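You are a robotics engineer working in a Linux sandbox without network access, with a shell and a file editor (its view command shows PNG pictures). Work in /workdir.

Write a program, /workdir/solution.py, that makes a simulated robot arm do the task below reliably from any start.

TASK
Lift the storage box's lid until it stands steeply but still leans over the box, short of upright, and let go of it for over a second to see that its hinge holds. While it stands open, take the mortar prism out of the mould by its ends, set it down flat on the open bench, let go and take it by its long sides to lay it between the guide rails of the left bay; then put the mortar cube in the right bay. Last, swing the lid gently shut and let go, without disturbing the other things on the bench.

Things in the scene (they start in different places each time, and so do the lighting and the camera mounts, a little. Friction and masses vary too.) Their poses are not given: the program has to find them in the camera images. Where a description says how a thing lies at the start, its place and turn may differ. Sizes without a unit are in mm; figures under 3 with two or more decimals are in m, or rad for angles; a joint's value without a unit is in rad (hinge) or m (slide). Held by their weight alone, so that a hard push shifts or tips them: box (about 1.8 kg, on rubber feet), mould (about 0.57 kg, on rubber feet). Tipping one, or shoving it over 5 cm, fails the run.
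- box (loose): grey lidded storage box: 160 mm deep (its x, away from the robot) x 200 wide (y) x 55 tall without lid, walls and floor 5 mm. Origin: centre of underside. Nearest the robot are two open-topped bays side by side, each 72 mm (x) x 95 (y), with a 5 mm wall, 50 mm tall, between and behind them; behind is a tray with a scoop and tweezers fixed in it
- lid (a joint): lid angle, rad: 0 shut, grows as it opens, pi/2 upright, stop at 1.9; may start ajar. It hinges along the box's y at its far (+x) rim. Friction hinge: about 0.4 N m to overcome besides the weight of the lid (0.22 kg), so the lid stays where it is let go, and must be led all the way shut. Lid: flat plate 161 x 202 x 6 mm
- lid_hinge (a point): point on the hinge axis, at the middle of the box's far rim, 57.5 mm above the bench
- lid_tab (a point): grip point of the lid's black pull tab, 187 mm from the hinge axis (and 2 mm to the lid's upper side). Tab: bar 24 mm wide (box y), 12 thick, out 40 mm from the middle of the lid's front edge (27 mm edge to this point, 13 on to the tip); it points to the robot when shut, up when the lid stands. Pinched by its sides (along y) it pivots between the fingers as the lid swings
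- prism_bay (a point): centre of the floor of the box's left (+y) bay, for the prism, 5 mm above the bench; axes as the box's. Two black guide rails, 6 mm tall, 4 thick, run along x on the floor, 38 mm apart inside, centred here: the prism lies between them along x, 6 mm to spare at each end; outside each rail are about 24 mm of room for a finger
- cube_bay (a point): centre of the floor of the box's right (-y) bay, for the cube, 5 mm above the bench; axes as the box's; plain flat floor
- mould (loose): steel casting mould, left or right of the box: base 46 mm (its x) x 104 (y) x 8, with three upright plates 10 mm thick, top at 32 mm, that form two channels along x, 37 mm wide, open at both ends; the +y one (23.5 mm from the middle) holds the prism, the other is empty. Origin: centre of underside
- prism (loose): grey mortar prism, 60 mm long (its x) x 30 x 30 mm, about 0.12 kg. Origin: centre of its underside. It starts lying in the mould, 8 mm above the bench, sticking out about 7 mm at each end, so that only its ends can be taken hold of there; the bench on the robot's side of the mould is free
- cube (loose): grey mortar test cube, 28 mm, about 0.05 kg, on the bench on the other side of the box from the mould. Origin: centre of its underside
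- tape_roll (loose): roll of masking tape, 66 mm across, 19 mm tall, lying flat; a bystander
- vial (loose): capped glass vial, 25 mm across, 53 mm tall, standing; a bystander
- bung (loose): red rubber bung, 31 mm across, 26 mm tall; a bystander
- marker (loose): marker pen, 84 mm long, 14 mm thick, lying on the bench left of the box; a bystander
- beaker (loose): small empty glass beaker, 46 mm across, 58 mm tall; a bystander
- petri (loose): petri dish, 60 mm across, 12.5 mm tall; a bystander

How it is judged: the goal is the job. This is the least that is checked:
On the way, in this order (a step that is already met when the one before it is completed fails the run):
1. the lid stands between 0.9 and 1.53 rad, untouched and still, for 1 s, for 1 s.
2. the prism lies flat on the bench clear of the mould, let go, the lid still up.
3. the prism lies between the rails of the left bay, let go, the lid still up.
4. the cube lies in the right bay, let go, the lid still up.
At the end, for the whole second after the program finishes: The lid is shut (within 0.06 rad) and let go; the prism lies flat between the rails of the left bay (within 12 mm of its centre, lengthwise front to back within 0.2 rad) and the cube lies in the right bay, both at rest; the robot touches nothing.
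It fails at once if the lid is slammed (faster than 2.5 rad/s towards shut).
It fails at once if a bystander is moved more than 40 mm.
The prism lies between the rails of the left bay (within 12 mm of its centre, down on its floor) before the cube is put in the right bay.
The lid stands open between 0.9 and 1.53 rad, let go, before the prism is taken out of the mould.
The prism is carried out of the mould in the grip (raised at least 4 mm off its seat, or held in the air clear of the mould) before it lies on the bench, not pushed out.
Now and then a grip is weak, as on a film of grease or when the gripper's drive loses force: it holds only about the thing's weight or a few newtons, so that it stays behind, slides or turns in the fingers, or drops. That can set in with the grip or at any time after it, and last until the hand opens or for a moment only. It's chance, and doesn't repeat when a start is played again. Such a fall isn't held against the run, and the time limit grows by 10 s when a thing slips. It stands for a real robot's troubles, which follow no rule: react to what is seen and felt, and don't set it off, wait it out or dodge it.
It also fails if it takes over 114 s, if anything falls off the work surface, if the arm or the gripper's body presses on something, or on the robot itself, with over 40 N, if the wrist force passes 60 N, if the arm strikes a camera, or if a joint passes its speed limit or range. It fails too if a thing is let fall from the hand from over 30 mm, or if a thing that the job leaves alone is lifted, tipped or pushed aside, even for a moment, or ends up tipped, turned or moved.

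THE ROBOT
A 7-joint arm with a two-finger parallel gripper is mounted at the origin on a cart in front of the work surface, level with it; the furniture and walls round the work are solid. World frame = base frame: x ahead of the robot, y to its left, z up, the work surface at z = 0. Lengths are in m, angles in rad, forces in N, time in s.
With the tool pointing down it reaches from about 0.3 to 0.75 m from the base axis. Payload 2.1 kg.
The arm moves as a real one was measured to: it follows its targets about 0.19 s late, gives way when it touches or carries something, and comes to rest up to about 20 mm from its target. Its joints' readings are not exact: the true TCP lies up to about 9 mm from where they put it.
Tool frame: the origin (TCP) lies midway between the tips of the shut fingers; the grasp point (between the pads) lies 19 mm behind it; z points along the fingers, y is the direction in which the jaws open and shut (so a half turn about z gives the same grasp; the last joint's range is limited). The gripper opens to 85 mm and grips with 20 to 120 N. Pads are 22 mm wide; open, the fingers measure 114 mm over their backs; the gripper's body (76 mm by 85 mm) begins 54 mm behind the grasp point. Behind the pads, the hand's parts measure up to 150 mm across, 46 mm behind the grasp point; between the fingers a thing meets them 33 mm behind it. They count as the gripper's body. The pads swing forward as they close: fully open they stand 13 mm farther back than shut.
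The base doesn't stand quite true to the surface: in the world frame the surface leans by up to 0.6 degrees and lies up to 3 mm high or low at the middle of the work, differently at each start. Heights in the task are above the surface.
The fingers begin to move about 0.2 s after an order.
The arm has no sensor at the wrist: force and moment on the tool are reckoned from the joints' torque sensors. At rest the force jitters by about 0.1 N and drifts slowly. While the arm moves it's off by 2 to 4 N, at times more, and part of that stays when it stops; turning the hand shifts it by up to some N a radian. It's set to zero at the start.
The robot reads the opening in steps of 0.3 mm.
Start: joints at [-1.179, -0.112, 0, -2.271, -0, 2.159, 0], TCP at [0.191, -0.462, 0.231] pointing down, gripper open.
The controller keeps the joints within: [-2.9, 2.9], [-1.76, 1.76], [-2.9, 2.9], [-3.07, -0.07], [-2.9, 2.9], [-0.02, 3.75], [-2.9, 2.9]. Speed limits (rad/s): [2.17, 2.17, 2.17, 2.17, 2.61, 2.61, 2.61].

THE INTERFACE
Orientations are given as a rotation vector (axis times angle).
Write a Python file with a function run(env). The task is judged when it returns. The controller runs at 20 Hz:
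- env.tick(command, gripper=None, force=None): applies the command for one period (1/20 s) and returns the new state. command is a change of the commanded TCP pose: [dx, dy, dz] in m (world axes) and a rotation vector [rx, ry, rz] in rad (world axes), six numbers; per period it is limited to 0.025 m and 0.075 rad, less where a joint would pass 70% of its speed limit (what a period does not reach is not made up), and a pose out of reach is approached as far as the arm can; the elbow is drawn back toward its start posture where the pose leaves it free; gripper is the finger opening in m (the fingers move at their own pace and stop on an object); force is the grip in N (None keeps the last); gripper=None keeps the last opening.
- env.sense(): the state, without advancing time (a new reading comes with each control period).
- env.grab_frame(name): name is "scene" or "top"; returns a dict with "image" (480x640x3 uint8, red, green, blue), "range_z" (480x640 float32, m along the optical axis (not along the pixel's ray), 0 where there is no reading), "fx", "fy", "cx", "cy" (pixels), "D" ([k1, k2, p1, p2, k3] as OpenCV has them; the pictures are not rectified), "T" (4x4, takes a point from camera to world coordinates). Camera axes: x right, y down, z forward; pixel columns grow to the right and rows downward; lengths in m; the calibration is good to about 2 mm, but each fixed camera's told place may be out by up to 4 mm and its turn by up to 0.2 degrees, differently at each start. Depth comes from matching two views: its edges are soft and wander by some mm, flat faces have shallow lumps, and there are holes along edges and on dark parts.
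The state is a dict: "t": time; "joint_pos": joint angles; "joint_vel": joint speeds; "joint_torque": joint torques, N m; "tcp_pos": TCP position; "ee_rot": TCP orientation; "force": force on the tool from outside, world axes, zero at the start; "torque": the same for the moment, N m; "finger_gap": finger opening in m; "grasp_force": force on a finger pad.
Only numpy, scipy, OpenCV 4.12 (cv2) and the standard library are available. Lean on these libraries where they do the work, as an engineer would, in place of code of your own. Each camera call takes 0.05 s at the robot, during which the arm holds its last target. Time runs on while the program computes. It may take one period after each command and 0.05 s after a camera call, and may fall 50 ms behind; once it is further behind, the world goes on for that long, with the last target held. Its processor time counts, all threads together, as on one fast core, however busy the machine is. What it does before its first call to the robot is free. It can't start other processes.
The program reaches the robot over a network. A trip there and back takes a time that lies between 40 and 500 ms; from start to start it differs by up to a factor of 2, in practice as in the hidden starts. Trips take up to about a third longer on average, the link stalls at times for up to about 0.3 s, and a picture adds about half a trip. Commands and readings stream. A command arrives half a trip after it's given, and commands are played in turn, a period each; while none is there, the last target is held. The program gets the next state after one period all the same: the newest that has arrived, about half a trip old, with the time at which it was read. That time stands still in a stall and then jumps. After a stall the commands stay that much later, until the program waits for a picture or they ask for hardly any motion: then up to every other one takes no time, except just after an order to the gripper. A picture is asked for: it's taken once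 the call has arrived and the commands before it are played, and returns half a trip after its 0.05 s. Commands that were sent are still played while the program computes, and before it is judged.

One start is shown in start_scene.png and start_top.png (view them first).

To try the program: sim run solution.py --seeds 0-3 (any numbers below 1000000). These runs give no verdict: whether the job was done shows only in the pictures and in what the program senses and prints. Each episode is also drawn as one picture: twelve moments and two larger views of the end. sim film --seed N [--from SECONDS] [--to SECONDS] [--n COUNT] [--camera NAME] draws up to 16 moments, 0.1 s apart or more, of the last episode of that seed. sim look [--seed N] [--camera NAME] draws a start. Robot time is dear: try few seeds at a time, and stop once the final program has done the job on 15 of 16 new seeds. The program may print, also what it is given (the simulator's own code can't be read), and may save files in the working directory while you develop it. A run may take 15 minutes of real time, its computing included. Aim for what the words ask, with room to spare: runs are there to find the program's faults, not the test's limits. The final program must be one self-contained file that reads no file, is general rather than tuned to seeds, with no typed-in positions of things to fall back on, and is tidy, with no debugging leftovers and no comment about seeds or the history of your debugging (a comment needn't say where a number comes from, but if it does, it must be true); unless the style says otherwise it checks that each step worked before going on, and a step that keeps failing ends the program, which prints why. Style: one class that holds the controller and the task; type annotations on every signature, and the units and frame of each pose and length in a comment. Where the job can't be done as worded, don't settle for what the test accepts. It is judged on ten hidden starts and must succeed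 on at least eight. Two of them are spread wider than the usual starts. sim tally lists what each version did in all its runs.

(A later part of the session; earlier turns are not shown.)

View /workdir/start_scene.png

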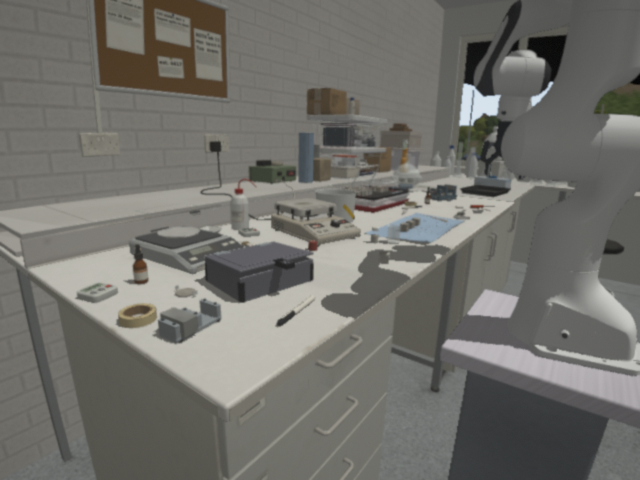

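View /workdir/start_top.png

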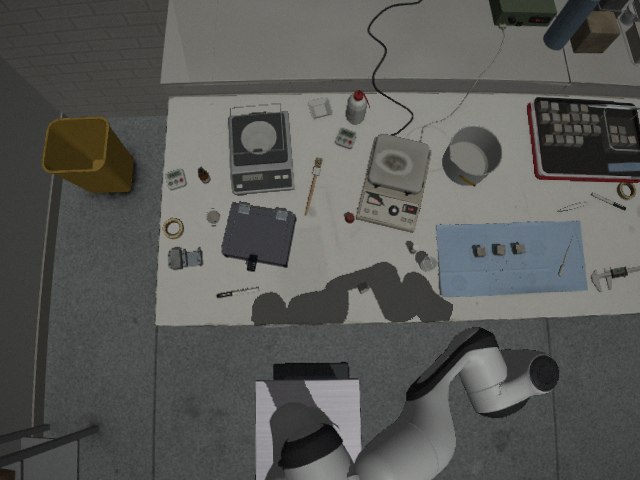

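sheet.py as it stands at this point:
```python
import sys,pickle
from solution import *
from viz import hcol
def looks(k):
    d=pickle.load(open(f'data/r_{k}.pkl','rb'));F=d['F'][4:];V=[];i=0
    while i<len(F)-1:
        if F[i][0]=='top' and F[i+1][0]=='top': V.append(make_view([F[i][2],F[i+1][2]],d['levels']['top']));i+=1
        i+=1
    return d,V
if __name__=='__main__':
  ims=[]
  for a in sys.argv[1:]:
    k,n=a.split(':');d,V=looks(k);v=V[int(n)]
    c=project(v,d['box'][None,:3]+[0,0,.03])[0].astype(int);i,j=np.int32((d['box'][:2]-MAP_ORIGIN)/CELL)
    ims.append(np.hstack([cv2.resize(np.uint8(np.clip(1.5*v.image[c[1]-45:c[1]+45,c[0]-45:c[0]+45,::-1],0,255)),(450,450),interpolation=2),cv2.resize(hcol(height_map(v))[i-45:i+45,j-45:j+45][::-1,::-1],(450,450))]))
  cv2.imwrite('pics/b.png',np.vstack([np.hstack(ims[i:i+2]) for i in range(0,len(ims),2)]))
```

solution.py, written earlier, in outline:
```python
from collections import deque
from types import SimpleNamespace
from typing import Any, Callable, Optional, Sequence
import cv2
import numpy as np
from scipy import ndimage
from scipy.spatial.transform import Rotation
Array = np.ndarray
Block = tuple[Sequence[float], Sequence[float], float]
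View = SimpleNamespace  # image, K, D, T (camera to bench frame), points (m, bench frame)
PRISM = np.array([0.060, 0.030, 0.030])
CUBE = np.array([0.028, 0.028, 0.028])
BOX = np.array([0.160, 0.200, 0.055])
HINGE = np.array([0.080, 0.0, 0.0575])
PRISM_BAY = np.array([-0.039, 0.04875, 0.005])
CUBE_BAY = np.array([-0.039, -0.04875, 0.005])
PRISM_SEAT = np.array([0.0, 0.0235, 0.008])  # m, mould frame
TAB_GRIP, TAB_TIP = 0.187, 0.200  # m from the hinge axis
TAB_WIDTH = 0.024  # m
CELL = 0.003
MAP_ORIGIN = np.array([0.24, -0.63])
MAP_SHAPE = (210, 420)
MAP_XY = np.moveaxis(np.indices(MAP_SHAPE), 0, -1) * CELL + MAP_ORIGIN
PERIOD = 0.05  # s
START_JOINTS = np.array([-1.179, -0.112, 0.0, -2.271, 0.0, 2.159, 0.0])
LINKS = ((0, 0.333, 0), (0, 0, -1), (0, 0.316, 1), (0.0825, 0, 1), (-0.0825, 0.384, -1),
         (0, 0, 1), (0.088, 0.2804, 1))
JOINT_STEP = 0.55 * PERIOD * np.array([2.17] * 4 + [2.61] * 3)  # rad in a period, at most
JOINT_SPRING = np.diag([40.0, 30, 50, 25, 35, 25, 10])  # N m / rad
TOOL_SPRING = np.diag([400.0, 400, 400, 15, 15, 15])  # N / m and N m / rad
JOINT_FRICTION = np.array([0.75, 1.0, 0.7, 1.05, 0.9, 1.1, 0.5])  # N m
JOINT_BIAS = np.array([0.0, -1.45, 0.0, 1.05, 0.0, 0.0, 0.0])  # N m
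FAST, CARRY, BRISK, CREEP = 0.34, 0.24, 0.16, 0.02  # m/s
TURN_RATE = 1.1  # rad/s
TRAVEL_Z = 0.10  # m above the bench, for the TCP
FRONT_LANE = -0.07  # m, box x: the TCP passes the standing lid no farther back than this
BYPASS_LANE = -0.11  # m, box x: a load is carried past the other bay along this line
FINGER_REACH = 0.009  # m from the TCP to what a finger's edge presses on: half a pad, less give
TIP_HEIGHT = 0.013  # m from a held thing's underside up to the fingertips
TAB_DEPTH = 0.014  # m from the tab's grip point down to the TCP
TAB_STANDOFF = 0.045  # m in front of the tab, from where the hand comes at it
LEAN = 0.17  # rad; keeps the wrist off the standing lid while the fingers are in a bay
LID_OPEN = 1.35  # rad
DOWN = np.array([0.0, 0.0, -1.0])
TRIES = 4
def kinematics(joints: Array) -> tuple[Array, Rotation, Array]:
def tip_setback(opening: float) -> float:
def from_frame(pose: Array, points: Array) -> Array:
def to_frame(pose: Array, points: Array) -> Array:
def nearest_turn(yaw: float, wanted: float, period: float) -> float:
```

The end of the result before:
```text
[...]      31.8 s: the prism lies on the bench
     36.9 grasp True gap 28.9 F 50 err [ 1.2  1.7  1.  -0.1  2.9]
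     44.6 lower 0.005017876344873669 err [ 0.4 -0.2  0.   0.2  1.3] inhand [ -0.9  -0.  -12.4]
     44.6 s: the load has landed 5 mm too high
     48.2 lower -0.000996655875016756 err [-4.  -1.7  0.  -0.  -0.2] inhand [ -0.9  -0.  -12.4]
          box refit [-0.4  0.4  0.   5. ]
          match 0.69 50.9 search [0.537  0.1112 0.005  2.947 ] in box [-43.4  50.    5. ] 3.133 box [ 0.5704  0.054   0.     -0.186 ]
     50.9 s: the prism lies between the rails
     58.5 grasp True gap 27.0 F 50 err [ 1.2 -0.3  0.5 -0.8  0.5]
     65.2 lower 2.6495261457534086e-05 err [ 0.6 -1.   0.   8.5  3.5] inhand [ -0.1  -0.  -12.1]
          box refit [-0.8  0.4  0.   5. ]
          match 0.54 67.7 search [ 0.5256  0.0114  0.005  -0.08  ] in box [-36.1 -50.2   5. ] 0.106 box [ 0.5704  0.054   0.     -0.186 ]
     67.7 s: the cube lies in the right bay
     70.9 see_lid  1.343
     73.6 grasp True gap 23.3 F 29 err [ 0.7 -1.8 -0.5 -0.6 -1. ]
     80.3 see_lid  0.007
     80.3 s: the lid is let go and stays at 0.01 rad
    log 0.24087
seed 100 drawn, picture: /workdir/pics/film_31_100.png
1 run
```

```bash
cd /workdir; python - <<'E'
import pickle,glob
from solution import *
np.set_printoptions(precision=1,suppress=True,linewidth=200)
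d=pickle.load(open('data/r_0.24087.pkl','rb'));B=d['to_base'];Rz=Rotation.from_euler('z',-d['box'][3])
for i,(s,T,H,tr) in enumerate(d['L']):
    t=s['t']
    if 12.8<t<13.5 or (i%4==0 and (13.5<t<17.8 or 44.2<t<49.2 or 73<t<78.5)): print('%.2f'%t,to_frame(d['box'],(s['tcp_pos']-B[:3,3])@B[:3,:3])*1e3,Rotation.from_rotvec(s['ee_rot']).as_euler('ZYX')[[0,2]]%(2*np.pi)*1e3-[6283+d['box'][3]*1e3,3141.6],round(s['finger_gap']*1e3,1),Rz.apply(s['force']),Rz.apply(s['torque'])*100)
E
```

```text
12.82 [-104.4   -7.2   68.1] [-0.8 -1.7] 55.4 [0.4 0.8 0.8] [-4.1 -1.9 -0.2]
12.87 [-104.4   -7.2   68.1] [-0.7 -1.7] 48.1 [0.4 1.  1. ] [-3.  -2.4 -1.9]
12.90 [-104.4   -7.2   68.1] [-0.7 -1.7] 43.0 [0.2 0.8 0.8] [-2.9 -0.5 -0.7]
12.97 [-104.4   -3.8   68.8] [1.1 2.1] 31.8 [1.5 7.6 0.7] [195.  -22.4   6.5]
13.01 [-104.4   -1.5   69.3] [3.5 3.5] 26.7 [ 3.3  7.2 -1.8] [156.  -68.3   2.7]
13.07 [-104.6    0.1   69.6] [6.8 4. ] 23.6 [ 2.7  1.2 -0.2] [ -9.9 -71.1  16. ]
13.12 [-104.5   -0.    69.6] [7.4 4. ] 23.6 [ 1.2  3.9 -0.1] [ 68.3 -24.2  15.3]
13.17 [-104.5   -0.    69.6] [7.6 3.9] 23.6 [ 1.2  3.6 -0.1] [ 63.5 -21.8  11.3]
13.21 [-104.5   -0.    69.6] [7.7 3.9] 23.6 [ 1.1  3.7 -0.1] [ 67.2 -20.4  13.3]
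13.27 [-104.5    0.    69.6] [7.8 3.9] 23.6 [1.3 3.7 0.1] [ 64.2 -22.5  11.3]
13.32 [-104.5   -0.    69.6] [7.7 3.9] 23.6 [1.2 3.6 0. ] [ 65.3 -20.9  12.4]
13.37 [-104.5    0.    69.6] [7.7 3.9] 23.6 [1.2 3.6 0. ] [ 63.9 -21.9  12.4]
13.43 [-104.5    0.    69.6] [7.8 3.9] 23.6 [ 1.3  3.6 -0. ] [ 64.  -22.   12.6]
13.47 [-104.5    0.    69.6] [7.8 3.9] 23.6 [1.1 3.5 0.1] [ 64.3 -22.9  11. ]
13.68 [-104.5    0.2   69.7] [8.1 3.9] 23.6 [ 1.8  1.3 -2.4] [ -4.1 -43.5  12.5]
13.87 [-104.     0.    72.8] [7.6 0.2] 23.6 [ 1.1  0.8 -2.8] [-6.1  3.3 19. ]
14.07 [-101.6   -0.3   86.1] [ 8.2 -5.1] 23.6 [ 0.3  1.9 -4.7] [-3.9 25.9 32.4]
14.27 [-96.4  -0.6 103.8] [12.6 -6.8] 23.6 [-0.9  1.6 -4.6] [10.1 48.9 30.5]
14.46 [-89.8  -0.8 120.4] [13.5 -6.6] 23.6 [-1.2  1.4 -4.4] [16.  55.1 29.6]
14.65 [-82.6  -1.1 134.7] [13.9 -7.8] 23.6 [-2.2  1.1 -3.6] [18.2 88.6 29.9]
14.84 [-73.3  -1.3 149.7] [14.1 -9.4] 23.6 [-3.2  2.9 -4.1] [28.1 89.9 21.8]
15.05 [-59.7  -1.4 167.3] [13.5 -7.8] 23.6 [-2.2  2.1 -4.8] [20.5 65.4 19. ]
15.28 [-44.9  -1.6 182.4] [13.1 -8.7] 23.6 [-3.   1.1 -4.4] [11.  97.5 25.2]
15.47 [-31.1  -1.7 193.8] [12.8 -9.8] 23.6 [-3.3  1.9 -2. ] [ 11.7 123.2  21.9]
15.68 [-14.4  -1.8 205.1] [11.7 -9.9] 23.6 [-3.6  1.2 -0.4] [  3.3 143.4  19.6]
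15.87 [  2.1  -1.9 213.8] [ 9.5 -8.1] 23.6 [-3.2  2.1  0.7] [  0.3 151.9  14.8]
16.07 [ 20.8  -1.9 221.5] [ 7. -6.] 23.6 [-4.5  1.4  1.3] [ -9.2 164.8   5.6]
16.27 [ 33.8  -1.9 225.4] [ 5.5 -5.9] 23.6 [-4.2  1.8  2.5] [-18.8 164.7   6.2]
16.47 [ 38.2  -1.9 226.5] [ 4.8 -6.2] 23.6 [-3.9  1.2  2. ] [-25.6 155.6   9.6]
16.67 [ 38.6  -1.9 226.6] [ 4.8 -6.3] 23.6 [-3.8  1.2  2.9] [-29.2 161.1  13.5]
16.88 [ 38.6  -1.9 226.6] [ 4.8 -6.3] 23.6 [-3.8  1.2  2.9] [-30.2 158.9  14.5]
17.07 [ 38.6  -1.9 226.4] [ 4.8 -6.4] 30.6 [0.9 2.2 1.2] [ 1.2 -7.8 -2.9]
17.27 [ 38.7  -1.8 226.4] [ 4.8 -6.2] 59.3 [1.2 2.5 1.5] [  5.4 -12.1  -2.4]
17.48 [ 38.7  -1.8 226.4] [ 4.7 -6.2] 60.1 [1.3 2.4 1.1] [  4.4 -10.8  -1.5]
17.67 [ 39.7  -1.6 226.2] [ 4.8 -5. ] 60.1 [1.8 2.1 1.7] [  3.4 -14.3  -0.5]
44.23 [-37.5  49.   28.5] [ 1.5 -0.6] 28.9 [ 1.   0.7 -0.1] [-1.5 29.   1.2]
44.43 [-37.8  48.5  24.6] [ 1.  -0.7] 28.9 [1.1 0.7 0.1] [-3.5 29.8  3.3]
44.62 [-37.6  48.6  22.4] [0.3 0. ] 28.9 [0.  0.3 3.2] [-20.   43.4  -2.5]
44.83 [-37.3  48.8  22. ] [-0.4  1.2] 28.9 [-1.3 -0.   6.3] [-36.5  62.4  -5.9]
45.03 [-37.1  49.5  20.4] [-0.1  2.7] 28.9 [1.3 1.9 1.4] [13.  26.6  4.8]
45.21 [-36.4  50.3  18. ] [1.5 2.8] 28.9 [0.7 1.9 0. ] [ 2.3 34.4 -0.8]
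45.42 [-34.7  51.   24.4] [2.4 1. ] 28.9 [ 1.   1.7 -1. ] [ 4.1 30.2  2.3]
45.61 [-34.1  51.7  29.3] [ 1.4 -0.1] 28.9 [ 1.2  1.9 -0.2] [ 4.2 29.5  1.2]
45.83 [-34.6  54.6  29.9] [ 1.1 -0.4] 28.9 [ 0.6  1.3 -0.8] [ 2.4 34.3 -1. ]
46.02 [-34.9  55.4  29.9] [1.2 0.3] 28.9 [ 1.   1.2 -0.9] [ 2.4 31.2  0.5]
46.23 [-34.9  55.4  29.9] [0.7 0.4] 28.9 [ 0.8  1.4 -0.7] [ 4.1 30.7  1.6]
46.43 [-34.9  55.4  29.9] [0.2 0.4] 28.9 [ 0.9  1.3 -0.6] [ 2.2 31.8 -0.8]
46.62 [-35.   55.4  29.8] [0.2 0.1] 28.9 [ 0.7  1.4 -0.7] [ 3.5 32.2  1.1]
46.81 [-35.3  55.2  29.6] [ 0.2 -0.4] 28.9 [ 0.9  1.3 -0.6] [ 3.  31.4  0.1]
47.03 [-35.7  55.1  29.3] [ 0.8 -1. ] 28.9 [ 1.   1.4 -0.3] [-0.4 31.6  0.5]
47.21 [-36.1  54.9  29. ] [ 1.3 -1.5] 28.9 [ 1.   1.5 -0.1] [ 0.8 31.5  1.4]
47.43 [-37.1  54.3  28.2] [ 1.2 -1.9] 28.9 [1.  1.4 0.2] [ 1.8 28.2  1.8]
47.63 [-39.5  52.6  25.8] [-0.5 -0.1] 28.9 [1.  1.6 0.2] [ 1.1 31.1  1.4]
47.83 [-40.9  51.6  23.1] [-1.1  1.1] 28.9 [0.9 1.6 0.1] [ 1.6 31.4 -0.7]
48.03 [-41.4  51.4  19.1] [-0.4  1.1] 28.9 [ 0.3  1.9 -0.1] [ 3.6 35.8 -1.7]
48.23 [-41.4  51.5  16.5] [0.1 1.2] 28.9 [-1.4  1.8  3.4] [-11.9  47.3  -8. ]
48.42 [-41.3  51.6  16.4] [-0.4  1.4] 28.9 [-1.9  1.5  5.4] [-19.   56.   -9.6]
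48.63 [-40.7  51.9  16.4] [-0.9  2. ] 28.9 [-2.2  1.4  6.3] [-25.9  60.5 -11.7]
48.83 [-39.1  53.   17.4] [-0.4  3.4] 38.5 [-0.5  2.2  1.7] [ 5.3 36.1 -5.8]
48.99 [-37.6  53.9  18.5] [-0.4  4.7] 41.9 [0.2 1.7 1.3] [ 1.8 30.4 -2.7]
49.19 [-37.4  53.9  18.6] [-0.4  4.8] 41.9 [0.  1.8 1.2] [ 2.9 31.  -1.7]
73.03 [ 40.9   0.1 225.2] [-2.9  0.8] 60.1 [0.6 1.1 0.7] [-2.3 -5.7 -1.5]
73.25 [ 40.7   0.7 225.2] [-2.1  1.8] 39.3 [1.  0.9 0.3] [-2.2 -7.7  0.5]
73.45 [ 40.8  -1.5 225.7] [-0.3 -2.7] 23.3 [ 1.6 -0.3  0.7] [-59.3 -35.    3.3]
73.66 [ 40.8  -1.6 225.7] [-0.4 -2.5] 23.3 [1.2 0.2 0.6] [-44.8 -30.3   1.7]
73.84 [ 40.8  -1.6 225.7] [-0.2 -2.2] 23.3 [1.3 0.3 0.8] [-46.6 -30.5  -1.5]
74.04 [ 40.7  -1.5 225.6] [ 1.1 -2.2] 23.3 [ 1.7 -0.1  2.3] [-61.4 -32.1  -4.8]
74.24 [ 35.4  -1.4 224.2] [ 5.2 -1.4] 23.3 [ 3.7 -1.8  3.8] [ -83.1 -112.7  -12.2]
74.37 [ 29.3  -1.3 222.3] [ 8.2 -1.5] 23.3 [ 5.  -1.9  3. ] [ -92.5 -148.4   -1.1]
74.64 [  6.   -1.2 213.4] [13.5 -0.7] 23.3 [ 4.2 -1.5  1.8] [ -86.4 -139.8    0.2]
74.86 [ -6.6  -1.2 207. ] [14.1  1.1] 23.3 [ 4.2 -1.5  3.8] [ -84.  -124.4    8.8]
75.04 [-20.4  -1.1 198.6] [14.1  2.6] 23.3 [ 3.1 -1.7  5.5] [ -88.1 -105.6    5.2]
75.24 [-37.   -1.1 186.1] [14.7  3.8] 23.3 [ 1.4 -1.5  6.2] [-80.1 -82.6   4.8]
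75.45 [-53.1  -1.  170.9] [16.   4.4] 23.3 [ 1.6 -0.6  5.8] [-58.9 -67.2  12.2]
75.65 [-67.   -0.8 154.2] [17.6  4. ] 23.3 [ 0.6 -0.2  6.1] [-50.  -40.4  13.8]
75.86 [-78.7  -0.6 136.5] [19.   4.6] 23.3 [1.4 0.7 5.3] [-30.9 -67.2  14.9]
76.05 [-87.5  -0.4 119.4] [20.2  4.8] 23.3 [0.6 1.3 4.4] [-21.7 -54.1   9.7]
76.26 [-95.2  -0.1  99.5] [21.6  4.5] 23.3 [-0.1  0.6  4.2] [-17.1 -47.7  14.5]
76.46 [-100.4    0.1   79.9] [22.9  4.1] 23.3 [0.8 1.1 4.9] [ -4.9 -38.2  22.9]
76.64 [-102.9    0.3   64. ] [23.9  3.4] 23.3 [0.9 3.  3.1] [ 13.1 -36.9  20.5]
76.86 [-103.8    0.4   55.3] [24.5  2.4] 23.3 [0.8 2.5 3.1] [ 13.4 -38.9  23.7]
76.86 [-103.8    0.4   55.3] [24.5  2.4] 23.3 [0.8 2.5 3.1] [ 13.4 -38.9  23.7]
77.25 [-103.8    0.4   55. ] [24.5  2.3] 23.3 [0.7 2.8 3. ] [ 13.9 -35.   18.9]
77.45 [-103.8    0.4   54.9] [23.6  2.3] 23.3 [0.8 2.8 3.3] [ 17.1 -33.5  23.5]
77.66 [-103.9    0.4   54.4] [21.8  2.2] 23.3 [1.4 2.9 3.4] [ 35.8 -54.8  33.5]
77.84 [-104.     0.4   51.5] [19.6  2.5] 23.3 [1.9 3.7 3.4] [ 53.3 -60.4  39.9]
78.06 [-104.1    0.5   49. ] [16.8  2.6] 23.3 [-2.1  1.4 10.6] [ 6.8 51.2 44.3]
78.25 [-104.1    0.5   49. ] [15.6  2.7] 23.3 [-2.1  1.4 10.5] [11.5 50.4 48.1]
78.46 [-104.     0.6   49.1] [14.7  2.7] 23.3 [-2.5  1.1  8. ] [ 3.7 62.3 50.1]
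```

```bash
cd /workdir; python - <<'E'
import glob
from sheet import *
ims=[]
for k,n in (('0.24455',1),('0.24087',0),('0.24080',0),('0.26307',1),('0.25035',1),('0.27526',0)):
    d,V=looks(k);v=V[n];b=d['box']
    X,Y=np.meshgrid(np.arange(.02,-.1,-.00025),np.arange(.115,-.115,-.00025),indexing='ij')
    px=project(v,from_frame(b,np.c_[X.ravel(),Y.ravel(),np.full(X.size,.009)])).reshape(*X.shape,2)
    im=np.uint8(np.clip(1.6*cv2.remap(v.image,np.float32(px),None,2)[...,::-1],0,255)).copy()
    for y in (.04875-.021,.04875+.021): c=int((.115-y)/.00025);im[::6,c]=(0,0,255);im[1::6,c]=(0,0,255)
    g=im[160:320].mean((0,2));ys=Y[0]*1e3
    print(k,[round(ys[m][g[m].argmin()],1) for m in (abs(ys-28)<6,abs(ys-70)<6)])
    ims.append(im)
cv2.imwrite('pics/c.png',np.vstack([np.hstack(ims[i:i+2]) for i in (0,2,4)]))
E
```

View /workdir/pics/c.png

```text
0.24455 [np.float64(34.0), np.float64(71.7)]
0.24087 [np.float64(29.7), np.float64(71.0)]
0.24080 [np.float64(31.2), np.float64(70.7)]
0.26307 [np.float64(30.5), np.float64(71.2)]
0.25035 [np.float64(30.0), np.float64(70.5)]
0.27526 [np.float64(32.0), np.float64(72.0)]
```

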